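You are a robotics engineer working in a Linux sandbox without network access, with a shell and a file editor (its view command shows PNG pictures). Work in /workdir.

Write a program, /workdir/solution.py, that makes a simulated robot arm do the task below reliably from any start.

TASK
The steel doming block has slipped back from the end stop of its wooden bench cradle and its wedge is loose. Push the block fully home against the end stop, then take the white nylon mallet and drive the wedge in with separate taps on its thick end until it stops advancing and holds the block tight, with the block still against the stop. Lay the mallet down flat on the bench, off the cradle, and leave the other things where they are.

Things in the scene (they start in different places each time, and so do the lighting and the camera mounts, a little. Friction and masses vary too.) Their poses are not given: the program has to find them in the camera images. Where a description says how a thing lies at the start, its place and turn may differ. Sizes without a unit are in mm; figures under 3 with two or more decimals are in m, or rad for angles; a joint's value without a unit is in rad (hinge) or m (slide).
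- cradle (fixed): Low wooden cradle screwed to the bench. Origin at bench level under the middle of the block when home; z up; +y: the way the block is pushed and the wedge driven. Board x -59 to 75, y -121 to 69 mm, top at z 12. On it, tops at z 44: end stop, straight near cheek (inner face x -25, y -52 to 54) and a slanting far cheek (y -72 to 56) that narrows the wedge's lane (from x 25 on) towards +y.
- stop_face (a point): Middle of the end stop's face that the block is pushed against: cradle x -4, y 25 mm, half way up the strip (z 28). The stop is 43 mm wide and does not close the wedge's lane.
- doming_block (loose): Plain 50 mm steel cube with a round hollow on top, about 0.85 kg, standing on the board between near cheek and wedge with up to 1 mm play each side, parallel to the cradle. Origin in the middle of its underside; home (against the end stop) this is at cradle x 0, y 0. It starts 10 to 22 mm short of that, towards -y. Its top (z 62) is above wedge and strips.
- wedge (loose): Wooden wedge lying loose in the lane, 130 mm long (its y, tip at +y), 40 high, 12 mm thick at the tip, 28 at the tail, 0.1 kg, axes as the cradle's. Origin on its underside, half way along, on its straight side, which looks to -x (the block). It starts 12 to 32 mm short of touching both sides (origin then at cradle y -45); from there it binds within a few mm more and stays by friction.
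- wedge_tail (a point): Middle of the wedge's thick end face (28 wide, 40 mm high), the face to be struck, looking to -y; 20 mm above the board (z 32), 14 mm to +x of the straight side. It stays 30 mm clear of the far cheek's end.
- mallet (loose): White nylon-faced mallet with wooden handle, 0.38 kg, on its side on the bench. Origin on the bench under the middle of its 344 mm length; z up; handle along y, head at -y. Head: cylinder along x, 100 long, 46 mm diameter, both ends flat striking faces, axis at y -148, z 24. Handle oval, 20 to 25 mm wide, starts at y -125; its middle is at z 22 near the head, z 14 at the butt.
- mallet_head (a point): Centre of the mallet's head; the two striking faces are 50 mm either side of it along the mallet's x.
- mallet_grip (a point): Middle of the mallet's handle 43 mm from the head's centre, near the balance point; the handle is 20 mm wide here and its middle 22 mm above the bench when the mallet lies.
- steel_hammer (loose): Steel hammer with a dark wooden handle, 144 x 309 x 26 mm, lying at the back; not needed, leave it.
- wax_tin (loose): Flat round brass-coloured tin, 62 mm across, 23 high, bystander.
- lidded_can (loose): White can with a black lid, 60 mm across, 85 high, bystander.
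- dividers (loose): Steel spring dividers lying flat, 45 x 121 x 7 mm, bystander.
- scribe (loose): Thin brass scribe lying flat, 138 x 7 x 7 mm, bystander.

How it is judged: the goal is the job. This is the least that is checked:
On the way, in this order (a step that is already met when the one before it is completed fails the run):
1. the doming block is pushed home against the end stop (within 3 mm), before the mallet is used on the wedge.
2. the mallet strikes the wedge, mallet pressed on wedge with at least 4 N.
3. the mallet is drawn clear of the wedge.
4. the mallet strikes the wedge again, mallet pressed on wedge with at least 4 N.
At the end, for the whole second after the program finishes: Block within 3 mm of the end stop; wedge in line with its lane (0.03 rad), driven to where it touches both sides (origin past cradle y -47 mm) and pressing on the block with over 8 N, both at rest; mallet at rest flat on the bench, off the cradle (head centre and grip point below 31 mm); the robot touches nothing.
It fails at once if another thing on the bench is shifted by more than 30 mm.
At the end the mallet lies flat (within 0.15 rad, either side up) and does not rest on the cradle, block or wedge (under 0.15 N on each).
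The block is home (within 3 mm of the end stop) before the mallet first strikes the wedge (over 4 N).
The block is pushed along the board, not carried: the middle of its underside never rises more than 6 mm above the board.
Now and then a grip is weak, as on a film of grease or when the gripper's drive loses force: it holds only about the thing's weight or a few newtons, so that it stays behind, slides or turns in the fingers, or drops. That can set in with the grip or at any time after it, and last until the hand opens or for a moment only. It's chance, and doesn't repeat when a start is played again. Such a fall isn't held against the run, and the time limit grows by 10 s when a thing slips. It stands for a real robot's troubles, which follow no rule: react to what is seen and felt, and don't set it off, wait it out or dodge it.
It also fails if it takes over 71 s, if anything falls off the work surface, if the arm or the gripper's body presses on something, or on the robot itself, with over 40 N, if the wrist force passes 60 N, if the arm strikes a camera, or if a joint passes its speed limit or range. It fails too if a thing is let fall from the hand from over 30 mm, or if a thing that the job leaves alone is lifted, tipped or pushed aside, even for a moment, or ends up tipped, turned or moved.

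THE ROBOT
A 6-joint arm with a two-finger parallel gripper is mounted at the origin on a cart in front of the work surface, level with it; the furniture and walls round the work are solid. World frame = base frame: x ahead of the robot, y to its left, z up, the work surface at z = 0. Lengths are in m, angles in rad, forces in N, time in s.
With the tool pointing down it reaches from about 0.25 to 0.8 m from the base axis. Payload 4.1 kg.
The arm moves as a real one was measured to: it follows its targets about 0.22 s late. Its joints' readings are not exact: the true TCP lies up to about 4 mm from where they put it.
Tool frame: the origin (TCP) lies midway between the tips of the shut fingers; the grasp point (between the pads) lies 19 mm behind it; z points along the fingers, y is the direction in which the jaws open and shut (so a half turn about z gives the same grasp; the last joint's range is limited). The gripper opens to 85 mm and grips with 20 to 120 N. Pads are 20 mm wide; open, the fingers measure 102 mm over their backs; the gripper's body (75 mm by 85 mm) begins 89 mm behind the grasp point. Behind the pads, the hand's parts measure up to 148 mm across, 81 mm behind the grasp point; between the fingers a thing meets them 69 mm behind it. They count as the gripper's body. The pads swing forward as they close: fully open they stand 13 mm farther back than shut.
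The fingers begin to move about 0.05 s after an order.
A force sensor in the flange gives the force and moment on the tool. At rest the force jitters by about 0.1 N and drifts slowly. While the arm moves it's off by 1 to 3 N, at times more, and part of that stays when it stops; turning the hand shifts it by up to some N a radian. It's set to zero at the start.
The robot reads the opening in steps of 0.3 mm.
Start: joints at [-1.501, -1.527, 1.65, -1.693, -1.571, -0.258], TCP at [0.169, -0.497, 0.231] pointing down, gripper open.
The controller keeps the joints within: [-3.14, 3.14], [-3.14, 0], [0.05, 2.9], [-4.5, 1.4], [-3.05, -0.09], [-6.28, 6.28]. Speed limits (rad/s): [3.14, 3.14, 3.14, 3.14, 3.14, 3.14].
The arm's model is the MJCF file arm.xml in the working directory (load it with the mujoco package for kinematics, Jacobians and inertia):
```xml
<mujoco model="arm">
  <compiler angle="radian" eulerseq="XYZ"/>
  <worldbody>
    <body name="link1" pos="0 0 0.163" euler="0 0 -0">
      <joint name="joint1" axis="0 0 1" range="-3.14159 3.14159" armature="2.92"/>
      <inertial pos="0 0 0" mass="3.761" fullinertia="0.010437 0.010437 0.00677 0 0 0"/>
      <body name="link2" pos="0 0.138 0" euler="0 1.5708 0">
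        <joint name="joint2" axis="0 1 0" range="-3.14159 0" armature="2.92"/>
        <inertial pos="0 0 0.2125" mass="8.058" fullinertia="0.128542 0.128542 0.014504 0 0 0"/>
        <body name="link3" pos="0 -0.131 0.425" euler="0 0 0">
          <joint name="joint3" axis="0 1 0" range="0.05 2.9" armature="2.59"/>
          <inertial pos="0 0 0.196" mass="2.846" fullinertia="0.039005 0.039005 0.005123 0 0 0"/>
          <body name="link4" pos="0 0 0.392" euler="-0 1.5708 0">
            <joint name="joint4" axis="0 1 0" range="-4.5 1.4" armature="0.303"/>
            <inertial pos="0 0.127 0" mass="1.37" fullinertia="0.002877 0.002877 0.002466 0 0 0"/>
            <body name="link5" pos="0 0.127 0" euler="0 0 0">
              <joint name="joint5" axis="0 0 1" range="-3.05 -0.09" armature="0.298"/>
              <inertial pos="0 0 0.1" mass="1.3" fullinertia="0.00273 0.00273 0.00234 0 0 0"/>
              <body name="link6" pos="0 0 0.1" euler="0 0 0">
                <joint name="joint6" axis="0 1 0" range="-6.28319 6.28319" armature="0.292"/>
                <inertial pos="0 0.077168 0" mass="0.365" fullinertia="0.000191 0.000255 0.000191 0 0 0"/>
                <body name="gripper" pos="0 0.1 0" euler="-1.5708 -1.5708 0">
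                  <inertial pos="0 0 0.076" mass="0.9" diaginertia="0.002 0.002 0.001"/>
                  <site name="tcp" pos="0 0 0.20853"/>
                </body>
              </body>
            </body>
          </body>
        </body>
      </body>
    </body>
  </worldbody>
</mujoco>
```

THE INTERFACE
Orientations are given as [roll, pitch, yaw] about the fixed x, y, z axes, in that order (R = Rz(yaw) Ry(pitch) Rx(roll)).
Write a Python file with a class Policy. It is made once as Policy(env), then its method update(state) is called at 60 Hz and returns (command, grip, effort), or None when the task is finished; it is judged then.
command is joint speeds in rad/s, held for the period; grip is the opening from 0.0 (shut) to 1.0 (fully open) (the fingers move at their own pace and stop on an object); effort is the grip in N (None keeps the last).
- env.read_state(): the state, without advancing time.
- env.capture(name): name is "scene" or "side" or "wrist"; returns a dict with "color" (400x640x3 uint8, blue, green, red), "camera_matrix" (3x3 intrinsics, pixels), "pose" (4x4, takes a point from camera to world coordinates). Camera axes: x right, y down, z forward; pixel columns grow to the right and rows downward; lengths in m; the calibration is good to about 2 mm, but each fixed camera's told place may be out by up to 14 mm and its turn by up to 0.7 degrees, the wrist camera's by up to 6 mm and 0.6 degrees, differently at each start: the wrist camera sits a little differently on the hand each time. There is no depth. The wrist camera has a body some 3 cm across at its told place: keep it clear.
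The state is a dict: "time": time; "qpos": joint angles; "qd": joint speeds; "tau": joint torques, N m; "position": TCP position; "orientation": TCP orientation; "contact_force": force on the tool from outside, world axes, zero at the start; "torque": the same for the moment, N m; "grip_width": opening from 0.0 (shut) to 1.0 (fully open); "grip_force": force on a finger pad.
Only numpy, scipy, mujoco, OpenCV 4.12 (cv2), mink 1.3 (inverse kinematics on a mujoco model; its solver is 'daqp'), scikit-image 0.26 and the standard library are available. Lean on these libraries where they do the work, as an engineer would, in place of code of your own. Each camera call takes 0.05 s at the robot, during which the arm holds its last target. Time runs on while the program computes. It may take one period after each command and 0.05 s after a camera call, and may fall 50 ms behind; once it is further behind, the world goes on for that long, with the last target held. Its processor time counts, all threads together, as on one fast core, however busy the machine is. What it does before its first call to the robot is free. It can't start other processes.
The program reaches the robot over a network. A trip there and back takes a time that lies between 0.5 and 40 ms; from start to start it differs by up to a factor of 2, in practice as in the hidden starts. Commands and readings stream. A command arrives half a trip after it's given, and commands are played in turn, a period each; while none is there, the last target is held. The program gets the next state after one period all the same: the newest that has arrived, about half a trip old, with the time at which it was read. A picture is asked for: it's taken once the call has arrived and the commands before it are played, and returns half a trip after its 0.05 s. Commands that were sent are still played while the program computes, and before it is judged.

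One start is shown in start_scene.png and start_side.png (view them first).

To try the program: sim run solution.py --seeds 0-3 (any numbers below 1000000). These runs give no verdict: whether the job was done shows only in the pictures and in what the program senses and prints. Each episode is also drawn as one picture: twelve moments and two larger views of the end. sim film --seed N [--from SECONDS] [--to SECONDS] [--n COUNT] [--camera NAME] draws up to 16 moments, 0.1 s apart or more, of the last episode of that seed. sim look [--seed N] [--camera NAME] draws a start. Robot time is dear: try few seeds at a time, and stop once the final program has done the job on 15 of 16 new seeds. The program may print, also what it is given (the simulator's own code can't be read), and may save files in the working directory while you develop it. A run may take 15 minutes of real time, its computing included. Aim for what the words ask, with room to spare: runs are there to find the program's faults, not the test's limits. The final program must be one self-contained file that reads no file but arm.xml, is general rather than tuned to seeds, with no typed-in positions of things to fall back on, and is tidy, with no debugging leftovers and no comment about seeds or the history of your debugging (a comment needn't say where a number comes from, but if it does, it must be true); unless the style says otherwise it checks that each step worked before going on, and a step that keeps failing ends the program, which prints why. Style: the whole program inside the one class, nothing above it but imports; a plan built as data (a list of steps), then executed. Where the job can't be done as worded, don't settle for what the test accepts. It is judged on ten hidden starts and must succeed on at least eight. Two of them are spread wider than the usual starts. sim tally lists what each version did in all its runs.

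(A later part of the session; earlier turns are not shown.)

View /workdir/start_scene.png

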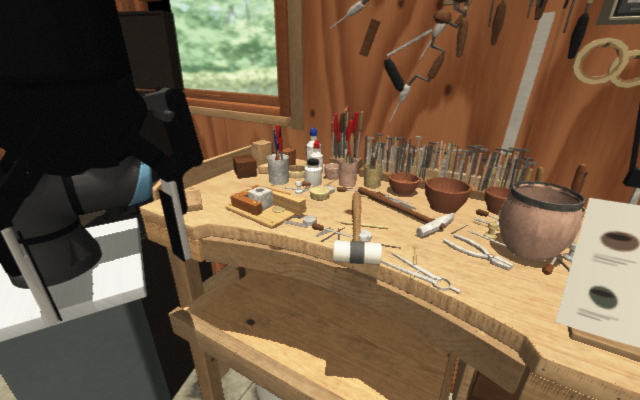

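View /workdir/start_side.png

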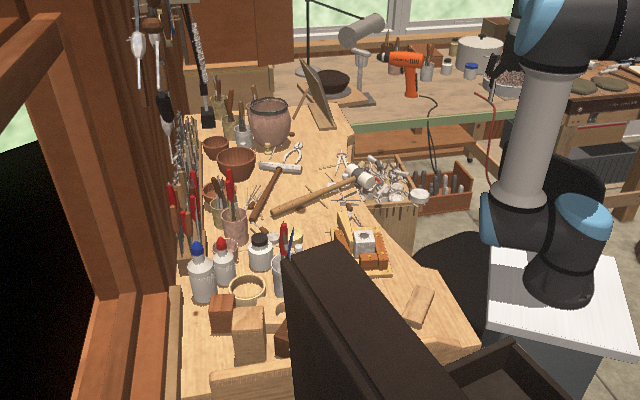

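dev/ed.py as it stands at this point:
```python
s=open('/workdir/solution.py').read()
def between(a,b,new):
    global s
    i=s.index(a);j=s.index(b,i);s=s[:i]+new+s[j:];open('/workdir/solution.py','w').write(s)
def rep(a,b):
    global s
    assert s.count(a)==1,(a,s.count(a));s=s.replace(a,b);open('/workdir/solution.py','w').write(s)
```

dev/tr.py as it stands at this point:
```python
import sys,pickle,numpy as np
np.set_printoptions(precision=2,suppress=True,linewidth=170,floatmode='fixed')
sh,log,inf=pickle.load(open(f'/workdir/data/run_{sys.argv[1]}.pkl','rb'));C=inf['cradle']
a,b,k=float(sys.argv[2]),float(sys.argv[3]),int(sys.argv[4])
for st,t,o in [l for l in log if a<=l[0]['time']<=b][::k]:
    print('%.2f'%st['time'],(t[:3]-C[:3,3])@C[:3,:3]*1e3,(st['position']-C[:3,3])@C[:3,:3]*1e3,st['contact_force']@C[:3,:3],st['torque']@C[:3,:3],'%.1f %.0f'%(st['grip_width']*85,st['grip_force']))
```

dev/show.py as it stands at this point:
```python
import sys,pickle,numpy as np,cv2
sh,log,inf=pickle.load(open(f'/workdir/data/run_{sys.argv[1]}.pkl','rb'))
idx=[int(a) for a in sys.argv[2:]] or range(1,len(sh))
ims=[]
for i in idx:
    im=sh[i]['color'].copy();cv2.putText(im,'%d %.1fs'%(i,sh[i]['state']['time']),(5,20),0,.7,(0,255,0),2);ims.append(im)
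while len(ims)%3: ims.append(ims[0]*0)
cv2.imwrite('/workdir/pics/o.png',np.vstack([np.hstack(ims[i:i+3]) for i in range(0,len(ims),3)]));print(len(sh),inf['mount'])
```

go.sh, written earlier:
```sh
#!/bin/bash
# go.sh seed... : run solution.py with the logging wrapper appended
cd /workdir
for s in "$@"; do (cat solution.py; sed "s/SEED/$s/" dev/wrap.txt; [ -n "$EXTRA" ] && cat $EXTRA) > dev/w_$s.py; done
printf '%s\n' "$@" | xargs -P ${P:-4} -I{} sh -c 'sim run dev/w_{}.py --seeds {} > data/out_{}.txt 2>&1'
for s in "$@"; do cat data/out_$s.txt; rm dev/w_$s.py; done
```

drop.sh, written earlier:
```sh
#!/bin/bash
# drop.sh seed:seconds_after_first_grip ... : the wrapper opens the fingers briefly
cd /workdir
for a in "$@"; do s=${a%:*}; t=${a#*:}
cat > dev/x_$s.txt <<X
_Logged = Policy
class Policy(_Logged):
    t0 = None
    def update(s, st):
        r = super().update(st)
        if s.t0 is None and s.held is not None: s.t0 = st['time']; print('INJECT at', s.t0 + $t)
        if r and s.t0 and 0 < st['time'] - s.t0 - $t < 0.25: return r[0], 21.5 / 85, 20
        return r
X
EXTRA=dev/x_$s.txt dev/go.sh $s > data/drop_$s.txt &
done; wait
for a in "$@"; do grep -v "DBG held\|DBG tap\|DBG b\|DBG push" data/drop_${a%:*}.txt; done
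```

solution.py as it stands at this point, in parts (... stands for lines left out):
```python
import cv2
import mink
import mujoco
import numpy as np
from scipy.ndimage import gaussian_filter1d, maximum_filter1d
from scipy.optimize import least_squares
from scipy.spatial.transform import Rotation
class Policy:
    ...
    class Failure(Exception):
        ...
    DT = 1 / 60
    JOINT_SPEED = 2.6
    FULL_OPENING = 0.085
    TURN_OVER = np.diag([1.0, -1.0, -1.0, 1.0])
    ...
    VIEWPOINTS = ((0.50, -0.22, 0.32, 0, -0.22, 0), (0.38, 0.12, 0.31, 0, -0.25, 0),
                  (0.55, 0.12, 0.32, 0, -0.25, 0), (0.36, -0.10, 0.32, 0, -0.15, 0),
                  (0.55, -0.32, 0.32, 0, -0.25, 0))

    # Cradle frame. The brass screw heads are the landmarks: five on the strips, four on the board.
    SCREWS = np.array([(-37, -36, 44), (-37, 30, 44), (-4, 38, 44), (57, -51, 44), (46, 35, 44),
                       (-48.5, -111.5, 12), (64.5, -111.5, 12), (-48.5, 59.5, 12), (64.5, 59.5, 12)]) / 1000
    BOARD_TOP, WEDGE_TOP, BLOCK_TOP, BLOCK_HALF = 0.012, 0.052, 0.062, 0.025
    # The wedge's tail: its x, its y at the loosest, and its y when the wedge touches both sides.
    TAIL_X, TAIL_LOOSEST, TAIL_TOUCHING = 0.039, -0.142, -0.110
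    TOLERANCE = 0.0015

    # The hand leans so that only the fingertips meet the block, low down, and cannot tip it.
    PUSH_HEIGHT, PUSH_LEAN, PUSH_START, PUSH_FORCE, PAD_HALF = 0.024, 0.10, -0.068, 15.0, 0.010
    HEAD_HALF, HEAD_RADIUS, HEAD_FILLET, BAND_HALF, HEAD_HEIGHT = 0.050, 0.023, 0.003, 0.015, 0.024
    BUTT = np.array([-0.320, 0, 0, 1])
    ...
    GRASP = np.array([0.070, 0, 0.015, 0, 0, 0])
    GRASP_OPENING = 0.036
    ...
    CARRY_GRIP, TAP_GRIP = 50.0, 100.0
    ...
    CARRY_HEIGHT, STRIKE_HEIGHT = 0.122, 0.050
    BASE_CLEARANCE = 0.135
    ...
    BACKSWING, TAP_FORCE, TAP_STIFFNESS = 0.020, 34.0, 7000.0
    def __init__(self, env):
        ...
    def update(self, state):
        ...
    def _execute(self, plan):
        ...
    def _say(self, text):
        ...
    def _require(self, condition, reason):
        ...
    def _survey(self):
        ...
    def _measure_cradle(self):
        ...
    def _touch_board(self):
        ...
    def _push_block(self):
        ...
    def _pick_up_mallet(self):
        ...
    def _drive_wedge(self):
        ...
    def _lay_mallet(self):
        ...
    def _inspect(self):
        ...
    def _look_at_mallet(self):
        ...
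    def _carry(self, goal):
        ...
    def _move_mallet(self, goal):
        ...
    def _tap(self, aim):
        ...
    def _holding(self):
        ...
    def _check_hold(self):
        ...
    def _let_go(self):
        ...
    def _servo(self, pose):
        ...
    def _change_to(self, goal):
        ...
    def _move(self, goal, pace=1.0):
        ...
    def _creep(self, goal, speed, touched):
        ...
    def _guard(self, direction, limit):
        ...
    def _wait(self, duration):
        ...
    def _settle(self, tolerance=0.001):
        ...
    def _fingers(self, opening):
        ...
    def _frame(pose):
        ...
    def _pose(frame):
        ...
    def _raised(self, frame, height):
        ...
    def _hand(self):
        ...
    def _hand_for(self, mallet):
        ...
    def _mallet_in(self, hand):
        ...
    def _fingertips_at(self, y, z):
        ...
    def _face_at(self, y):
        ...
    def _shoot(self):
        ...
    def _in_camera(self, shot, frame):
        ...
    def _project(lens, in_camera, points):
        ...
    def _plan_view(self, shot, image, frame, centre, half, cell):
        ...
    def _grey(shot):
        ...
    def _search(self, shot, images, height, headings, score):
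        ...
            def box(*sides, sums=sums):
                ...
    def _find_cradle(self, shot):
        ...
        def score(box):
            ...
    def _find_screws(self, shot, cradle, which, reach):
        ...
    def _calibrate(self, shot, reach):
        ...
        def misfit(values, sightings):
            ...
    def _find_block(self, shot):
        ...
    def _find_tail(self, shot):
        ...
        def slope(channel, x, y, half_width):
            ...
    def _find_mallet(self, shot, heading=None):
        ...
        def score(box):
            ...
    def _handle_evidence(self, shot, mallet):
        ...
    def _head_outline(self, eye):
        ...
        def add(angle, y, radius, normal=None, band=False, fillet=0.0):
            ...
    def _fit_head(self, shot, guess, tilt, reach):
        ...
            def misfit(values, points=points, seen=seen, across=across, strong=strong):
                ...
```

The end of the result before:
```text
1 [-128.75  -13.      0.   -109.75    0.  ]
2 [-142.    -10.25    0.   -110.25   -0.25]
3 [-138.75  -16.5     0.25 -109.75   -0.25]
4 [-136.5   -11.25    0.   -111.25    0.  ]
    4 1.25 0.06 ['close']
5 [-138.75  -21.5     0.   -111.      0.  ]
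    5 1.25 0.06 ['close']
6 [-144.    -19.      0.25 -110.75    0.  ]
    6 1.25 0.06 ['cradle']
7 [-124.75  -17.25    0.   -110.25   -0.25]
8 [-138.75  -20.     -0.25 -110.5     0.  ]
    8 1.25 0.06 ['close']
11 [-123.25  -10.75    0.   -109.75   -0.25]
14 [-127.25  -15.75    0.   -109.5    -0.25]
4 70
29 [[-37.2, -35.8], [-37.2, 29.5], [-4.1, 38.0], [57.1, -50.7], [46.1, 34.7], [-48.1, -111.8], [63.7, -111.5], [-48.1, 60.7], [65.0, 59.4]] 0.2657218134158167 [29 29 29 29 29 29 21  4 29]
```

```bash
cd /workdir; PYTHONPATH=dev python - <<'E'
from ed import *
between("    SCREWS =","    BOARD_TOP,",'''    SCREWS = np.array([(-37.2, -35.8, 44), (-37.2, 29.5, 44), (-4.1, 38.0, 44), (57.1, -50.7, 44),
                       (46.1, 34.7, 44), (-48.1, -111.8, 12), (63.7, -111.5, 12), (-48.1, 60.7, 12),
                       (65.0, 59.4, 12)]) / 1000
''')
E
sed -i 's/s.held is not None/s.held/' dev/drop.sh; echo "    BASE_CLEARANCE = 0.235" > dev/pitch.txt; (EXTRA=dev/pitch.txt dev/go.sh 20 > data/pitch.txt &  dev/drop.sh 9:15.5 13:4.2 12:2.9; wait); cat data/pitch.txt
```

```text
seed 9: ran (58.58 s, 0.62 s of it while the program computed)
  peaks (forces smoothed over 0.04 s; joint_speed as a share of its limit): {'wrist_N': 34.41, 'joint_speed': 0.73}
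  printed:
      1.8 s  DBG mallet [646.6, -50.0, 24.1, -0.2, -0.0, 1733.9] 1.00 [0.954 0.06 ]
      5.1 s  block 19.7 mm from the stop, wedge at -26.7 mm from where it touches
     14.1 s  DBG mallet [645.4, -44.6, 25.5, -0.1, 0.0, 1728.8] 1.00 [ 1.156 -0.2  ]
    INJECT at 32.3583
     33.1 s  could not drive the wedge: the mallet has slipped in the fingers
     35.9 s  DBG propped [547.3, -28.6, 28.9, -88.6, 0.0, 258.0] 0.87
     35.9 s  DBG mallet [546.9, -27.4, 26.5, -0.5, 0.0, 255.2] 0.82 [ 1.136 -0.178]
     49.8 s  wedge no longer advances after 8 taps, the last of 34 N
     55.4 s  DBG propped [645.2, -45.0, 25.5, -6.9, 0.0, 1735.6] 0.98
     55.4 s  DBG mallet [645.1, -45.0, 25.4, -0.1, 0.0, 1735.4] 0.98 [ 1.162 -0.2  ]
     57.1 s  block -0.0 mm from the stop, wedge at +0.0 mm from where it touches
     57.1 s  done
seed 9 drawn, picture: /workdir/pics/film_20_9.png
1 run
seed 13: ran (50.94 s, 0.69 s of it while the program computed)
  peaks (forces smoothed over 0.04 s; joint_speed as a share of its limit): {'wrist_N': 33.61, 'joint_speed': 0.73}
  printed:
      1.8 s  DBG mallet [541.3, -315.3, 24.7, -0.2, 0.0, 862.6] 0.97 [0. 1.]
      5.1 s  block 15.2 mm from the stop, wedge at -16.8 mm from where it touches
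     14.9 s  DBG mallet [542.1, -307.7, 26.1, -0.1, -0.0, 867.2] 0.98 [-0.2    1.157]
    INJECT at 21.8417
     22.6 s  could not drive the wedge: the mallet has left the hand
     24.3 s  DBG propped [464.8, -53.3, 25.4, -11.7, -0.0, 774.2] 0.93
     24.3 s  DBG mallet [464.7, -53.2, 25.1, -0.2, -0.0, 771.7] 0.95 [ 1.185 -0.046]
     25.3 s  DBG propped [464.6, -54.0, 25.3, -12.7, 0.0, 773.5] 0.98
     25.3 s  DBG mallet [464.5, -53.8, 25.4, -0.1, 0.0, 772.5] 0.98 [ 1.179 -0.192]
     40.6 s  wedge no longer advances after 9 taps, the last of 33 N
     47.0 s  DBG propped [541.9, -308.8, 26.3, -5.6, -0.0, 869.0] 1.00
     47.0 s  DBG mallet [541.8, -308.8, 26.1, -0.0, -0.0, 870.1] 1.00 [-0.2    1.137]
     49.5 s  block -0.0 mm from the stop, wedge at -0.3 mm from where it touches
     49.5 s  done
seed 13 drawn, picture: /workdir/pics/film_23_13.png
1 run
seed 12: ran (45.47 s, 0.49 s of it while the program computed)
  peaks (forces smoothed over 0.04 s; joint_speed as a share of its limit): {'wrist_N': 33.3, 'joint_speed': 0.72}
  printed:
      1.8 s  DBG mallet [592.9, -296.0, 25.0, -0.0, -0.0, 2167.1] 0.92 [0.003 0.976]
      3.7 s  block 12.5 mm from the stop, wedge at -19.5 mm from where it touches
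     13.7 s  DBG mallet [593.4, -295.3, 26.0, 0.0, -0.0, 2166.9] 0.88 [-0.127  1.19 ]
    INJECT at 19.3083
     20.1 s  could not drive the wedge: the mallet has left the hand
     21.8 s  DBG propped [605.3, -127.6, 26.3, -8.8, 0.0, 435.6] 0.95
     21.8 s  DBG mallet [605.3, -127.5, 26.3, -0.2, 0.0, 435.3] 0.95 [ 1.199 -0.127]
     36.7 s  wedge no longer advances after 9 taps, the last of 32 N
     42.3 s  DBG propped [593.6, -296.0, 26.0, 8.4, -0.0, 2165.4] 0.88
     42.3 s  DBG mallet [593.7, -295.9, 25.9, 0.1, -0.0, 2165.1] 0.88 [-0.139  1.193]
     44.0 s  block 0.2 mm from the stop, wedge at +0.0 mm from where it touches
     44.0 s  done
seed 12 drawn, picture: /workdir/pics/film_22_12.png
1 run
seed 20: ran (40.78 s, 0.62 s of it while the program computed)
  peaks (forces smoothed over 0.04 s; joint_speed as a share of its limit): {'wrist_N': 33.61, 'joint_speed': 0.74}
  printed:
      1.8 s  DBG mallet [638.8, -73.9, 24.8, 0.1, 0.0, 1645.1] 1.00 [1.    0.278]
      5.2 s  block 21.2 mm from the stop, wedge at -18.3 mm from where it touches
      9.1 s  DBG bench 1.5
     11.3 s  DBG push -34.3
     12.6 s  DBG block home, gap 0.2 mm; cradle [0.406, 0.183, 0.001, 0.002, -0.003, 0.253] mount [-0.5, -0.9, 1.7, 4.6, 1.2, 0.5]
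     14.3 s  DBG mallet [642.4, -72.5, 25.6, -0.1, -0.0, 1646.5] 1.00 [ 1.152 -0.2  ]
     17.6 s  DBG held [0.9, -0.3, -1.4, -2.7, 0.0, 0.2] 1.00 16.5 51
     18.4 s  DBG held [0.9, -0.3, -1.6, -2.0, 0.0, 1.6] 0.92 16.5 51
     21.2 s  DBG held [1.0, -0.4, -1.8, -7.4, 0.0, -3.0] 0.93 12.8 106
     22.2 s  DBG tap -118.25 -120.37 1.4
     22.2 s  DBG held [1.0, -0.4, -1.7, -4.6, 0.0, -3.2] 0.97 12.8 106
     23.2 s  DBG tap -108.25 -110.38 2.4
     23.2 s  DBG held [1.0, -0.4, -1.7, -4.9, 0.0, -3.7] 0.95 12.8 106
     24.1 s  DBG tap -106.25 -109.11 8.3
     24.1 s  DBG held [1.0, -0.4, -1.6, -7.0, 0.0, -3.2] 0.95 12.8 106
     25.1 s  DBG tap -103.75 -107.79 17.6
     25.1 s  DBG held [1.0, -0.4, -1.7, -5.9, 0.0, -3.5] 0.97 12.8 106
     26.1 s  DBG tap -101.41 -106.57 27.4
     26.1 s  DBG held [1.0, -0.4, -1.7, -5.4, 0.0, -3.3] 0.97 12.8 106
     27.2 s  DBG tap -100.47 -105.97 30.4
     27.2 s  DBG held [1.0, -0.4, -1.7, -6.7, 0.0, -3.5] 0.93 12.8 106
     28.2 s  DBG tap -99.95 -105.71 31.3
     28.2 s  DBG held [1.0, -0.4, -1.7, -5.1, 0.0, -3.0] 0.97 12.8 106
     29.3 s  DBG tap -99.56 -105.50 33.0
     29.3 s  DBG held [1.0, -0.4, -1.7, -4.7, 0.0, -3.2] 0.97 12.8 106
     30.3 s  DBG tap -99.43 -105.43 33.5
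     30.3 s  DBG held [1.0, -0.4, -1.7, -4.1, 0.0, -3.4] 0.97 12.8 106
     31.4 s  DBG tap -99.35 -105.39 34.3
     31.4 s  DBG held [1.0, -0.4, -1.7, -4.7, 0.0, -3.2] 0.97 12.8 106
     31.4 s  wedge no longer advances after 10 taps, the last of 34 N
     32.2 s  DBG held [1.0, -0.4, -1.8, -9.1, 0.0, -2.1] 0.95 12.8 106
     37.5 s  DBG propped [642.5, -72.2, 25.6, -3.6, -0.0, 1647.4] 1.00
     37.5 s  DBG mallet [642.4, -72.3, 25.6, -0.0, -0.0, 1646.1] 1.00 [ 1.152 -0.2  ]
     39.3 s  block 0.5 mm from the stop, wedge at +0.3 mm from where it touches
     39.3 s  done
seed 20 drawn, picture: /workdir/pics/film_21_20.png
1 run
```

View /workdir/pics/film_21_20.png

```bash
cd /workdir; python dev/tr.py 20 31.2 36.8 15; grep -B3 -A12 "could not" data/out_9.txt; python dev/show.py 9 1 2 $(python -c "
import pickle
sh=pickle.load(open('data/run_9.pkl','rb'))[0]
print(*[min(range(len(sh)),key=lambda i:abs(sh[i]['state']['time']-t)) for t in (5.1,33.1,35.9,57.1)])")
```

View /workdir/pics/o.png

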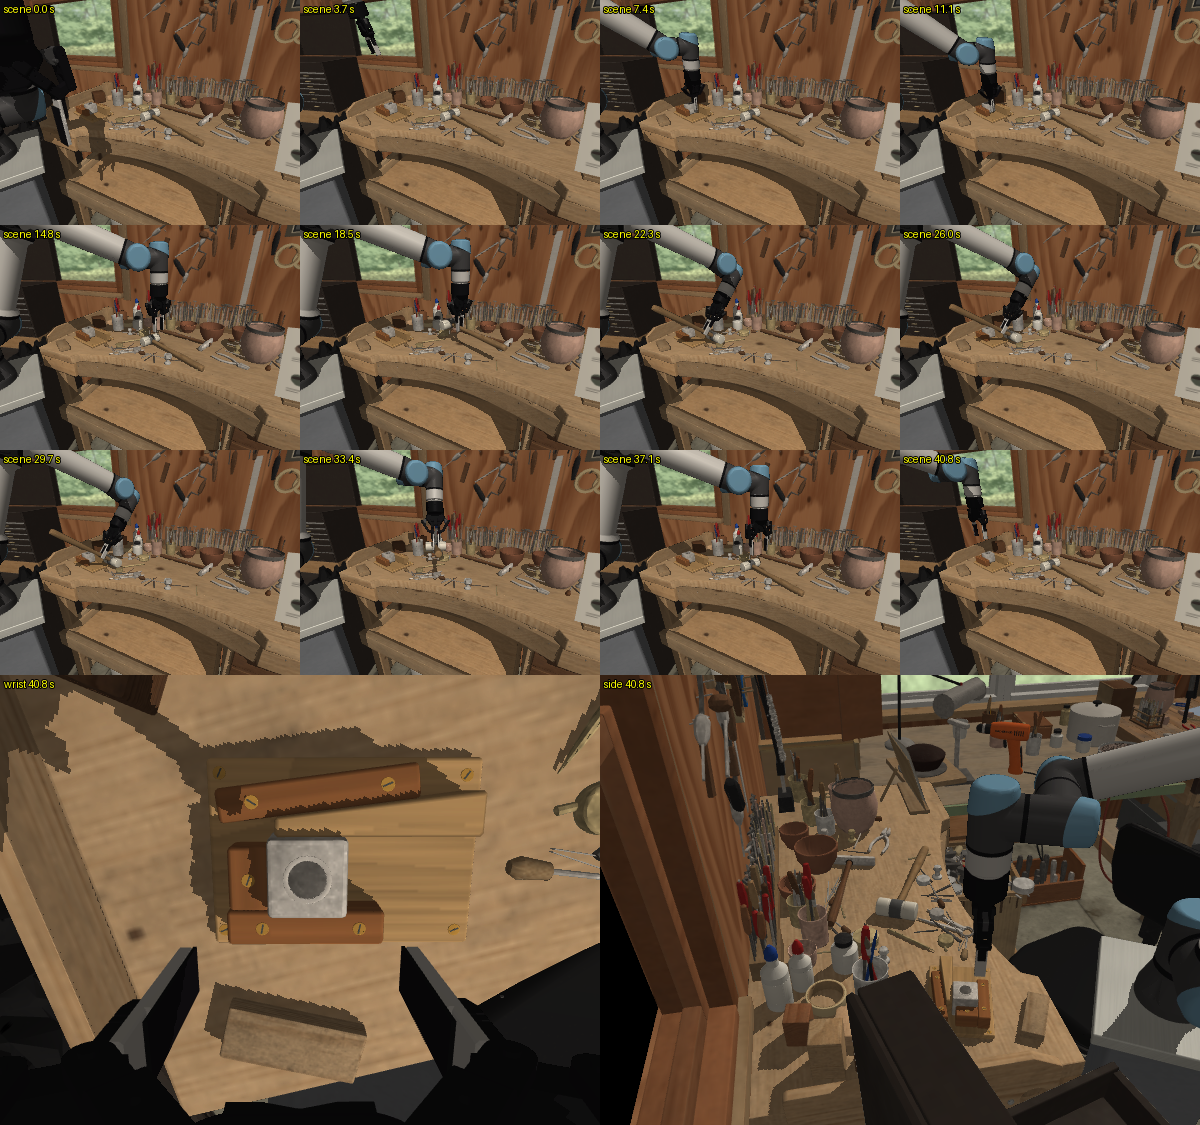

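```text
31.21 [ -24.20 -179.37   83.68] [ -23.92 -160.14   83.60] [-2.92 -3.66 -0.73] [ 0.12 -1.80 -0.12] 12.8 106
31.52 [ -24.19 -179.98   86.80] [ -24.16 -177.66   83.48] [-2.12 -5.50 -0.23] [-0.15 -1.79  0.05] 12.8 106
31.77 [ -24.08 -179.92  116.01] [ -24.23 -179.64   91.13] [-2.74 -4.72 -1.62] [-0.09 -1.87  0.02] 12.8 106
32.02 [ -23.95 -179.84  149.01] [ -23.83 -179.92  119.57] [-2.44 -4.63 -1.22] [-0.10 -1.78  0.02] 12.8 106
32.32 [ -22.42 -181.49  155.49] [ -23.68 -179.89  149.96] [-2.33 -4.35 -0.96] [-0.07 -1.72 -0.00] 12.8 106
32.57 [  -6.04 -199.60  150.99] [ -19.94 -184.19  153.85] [-2.84 -4.63 -0.56] [-0.01 -1.70 -0.05] 12.8 106
32.82 [  25.17 -234.10  142.41] [  -2.25 -203.80  148.95] [-3.94 -5.05 -1.21] [ 0.20 -1.54 -0.09] 12.8 106
33.07 [  64.65 -277.75  131.57] [  29.34 -237.97  139.52] [-4.76 -5.58 -0.31] [ 0.45 -1.18 -0.12] 12.8 106
33.32 [ 104.13 -321.39  120.72] [  68.08 -280.03  128.70] [-4.41 -7.86 -1.24] [ 0.46 -0.71 -0.15] 12.8 106
33.57 [ 135.33 -355.89  112.15] [ 105.85 -321.93  118.86] [-3.06 -9.60 -2.41] [ 0.26 -0.31 -0.17] 12.8 106
33.82 [ 151.71 -374.00  107.64] [ 135.18 -355.15  111.44] [ -2.45 -11.80  -2.36] [-0.04 -0.15 -0.20] 12.8 106
34.07 [ 153.19 -375.68  100.23] [ 149.78 -372.00  107.49] [ -1.12 -11.73  -3.13] [-0.19 -0.07 -0.22] 12.8 106
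34.32 [ 153.06 -375.76   65.10] [ 152.77 -375.30   94.73] [ -1.84 -11.28  -2.67] [-0.15 -0.01 -0.22] 12.8 106
34.57 [ 152.91 -375.85   27.65] [ 153.08 -375.79   60.71] [ -1.46 -10.79  -3.14] [-0.15 -0.01 -0.22] 12.8 106
34.82 [ 152.87 -375.87   17.33] [ 152.73 -375.71   28.33] [ -1.44 -11.60  -4.04] [-0.14 -0.00 -0.24] 12.8 106
35.07 [ 152.87 -375.87   16.73] [ 152.61 -375.66   18.28] [ -1.81 -11.33  -3.15] [-0.14 -0.02 -0.25] 12.8 106
35.32 [ 152.86 -375.88   13.73] [ 152.66 -375.70   15.96] [ -1.89 -11.48  -2.97] [-0.15 -0.03 -0.23] 12.8 106
35.57 [ 152.85 -375.89   10.73] [ 152.63 -375.70   13.10] [ -1.77 -11.05  -3.22] [-0.14 -0.01 -0.23] 12.8 106
35.82 [ 152.84 -375.89   10.34] [ 152.69 -375.76   10.26] [ -2.55 -10.87   4.66] [ 0.13  0.32 -0.24] 12.8 107
36.07 [ 152.84 -375.89   10.34] [ 152.84 -375.89   10.09] [ -1.36 -11.44   0.20] [-0.13 -0.01 -0.23] 35.8 0
36.32 [ 152.89 -375.86   22.45] [ 152.79 -375.84   10.56] [ -0.82 -11.18  -0.15] [-0.12 -0.02 -0.24] 36.1 0
36.57 [ 153.08 -375.75   71.16] [ 152.88 -375.82   30.23] [ -1.93 -11.66  -0.73] [-0.13  0.00 -0.24] 36.1 0
     32.0 s  DBG held [-3.6, -0.4, -4.8, -27.5, 0.0, -6.1] 0.90 12.8 101
     33.1 s  DBG tap -97.72 -100.63 16.0
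     33.1 s  DBG held [-3.2, -5.5, -13.2, -14.7, 0.0, -84.3] 0.85 10.8 96
     33.1 s  could not drive the wedge: the mallet has slipped in the fingers
     35.9 s  DBG propped [547.3, -28.6, 28.9, -88.6, 0.0, 258.0] 0.87
     35.9 s  DBG mallet [546.9, -27.4, 26.5, -0.5, 0.0, 255.2] 0.82 [ 1.136 -0.178]
     39.2 s  DBG held [-0.0, 0.2, 1.3, -85.4, 0.0, -2.4] 0.87 16.5 50
     40.0 s  DBG held [0.0, 0.1, 1.4, -87.2, 0.0, -1.8] 0.88 16.5 50
     41.5 s  DBG held [-0.0, 0.1, 1.0, -86.6, 0.0, -3.1] 0.87 12.5 106
     42.6 s  DBG tap -108.00 -110.30 2.6
     42.6 s  DBG held [-0.0, 0.2, 1.0, -82.9, 0.0, -2.0] 0.92 12.5 106
     43.6 s  DBG tap -106.00 -109.08 12.2
     43.6 s  DBG held [-0.0, 0.2, 1.0, -83.1, 0.0, -2.5] 0.90 12.5 106
     44.6 s  DBG tap -103.50 -107.90 21.6
     44.6 s  DBG held [0.0, 0.2, 1.0, -82.6, 0.0, -2.1] 0.90 12.5 106
     45.6 s  DBG tap -101.72 -107.07 28.5
37 [-0.00288851 -0.00238567  0.00130711 -0.006886   -0.00118553  0.0001325 ]
```

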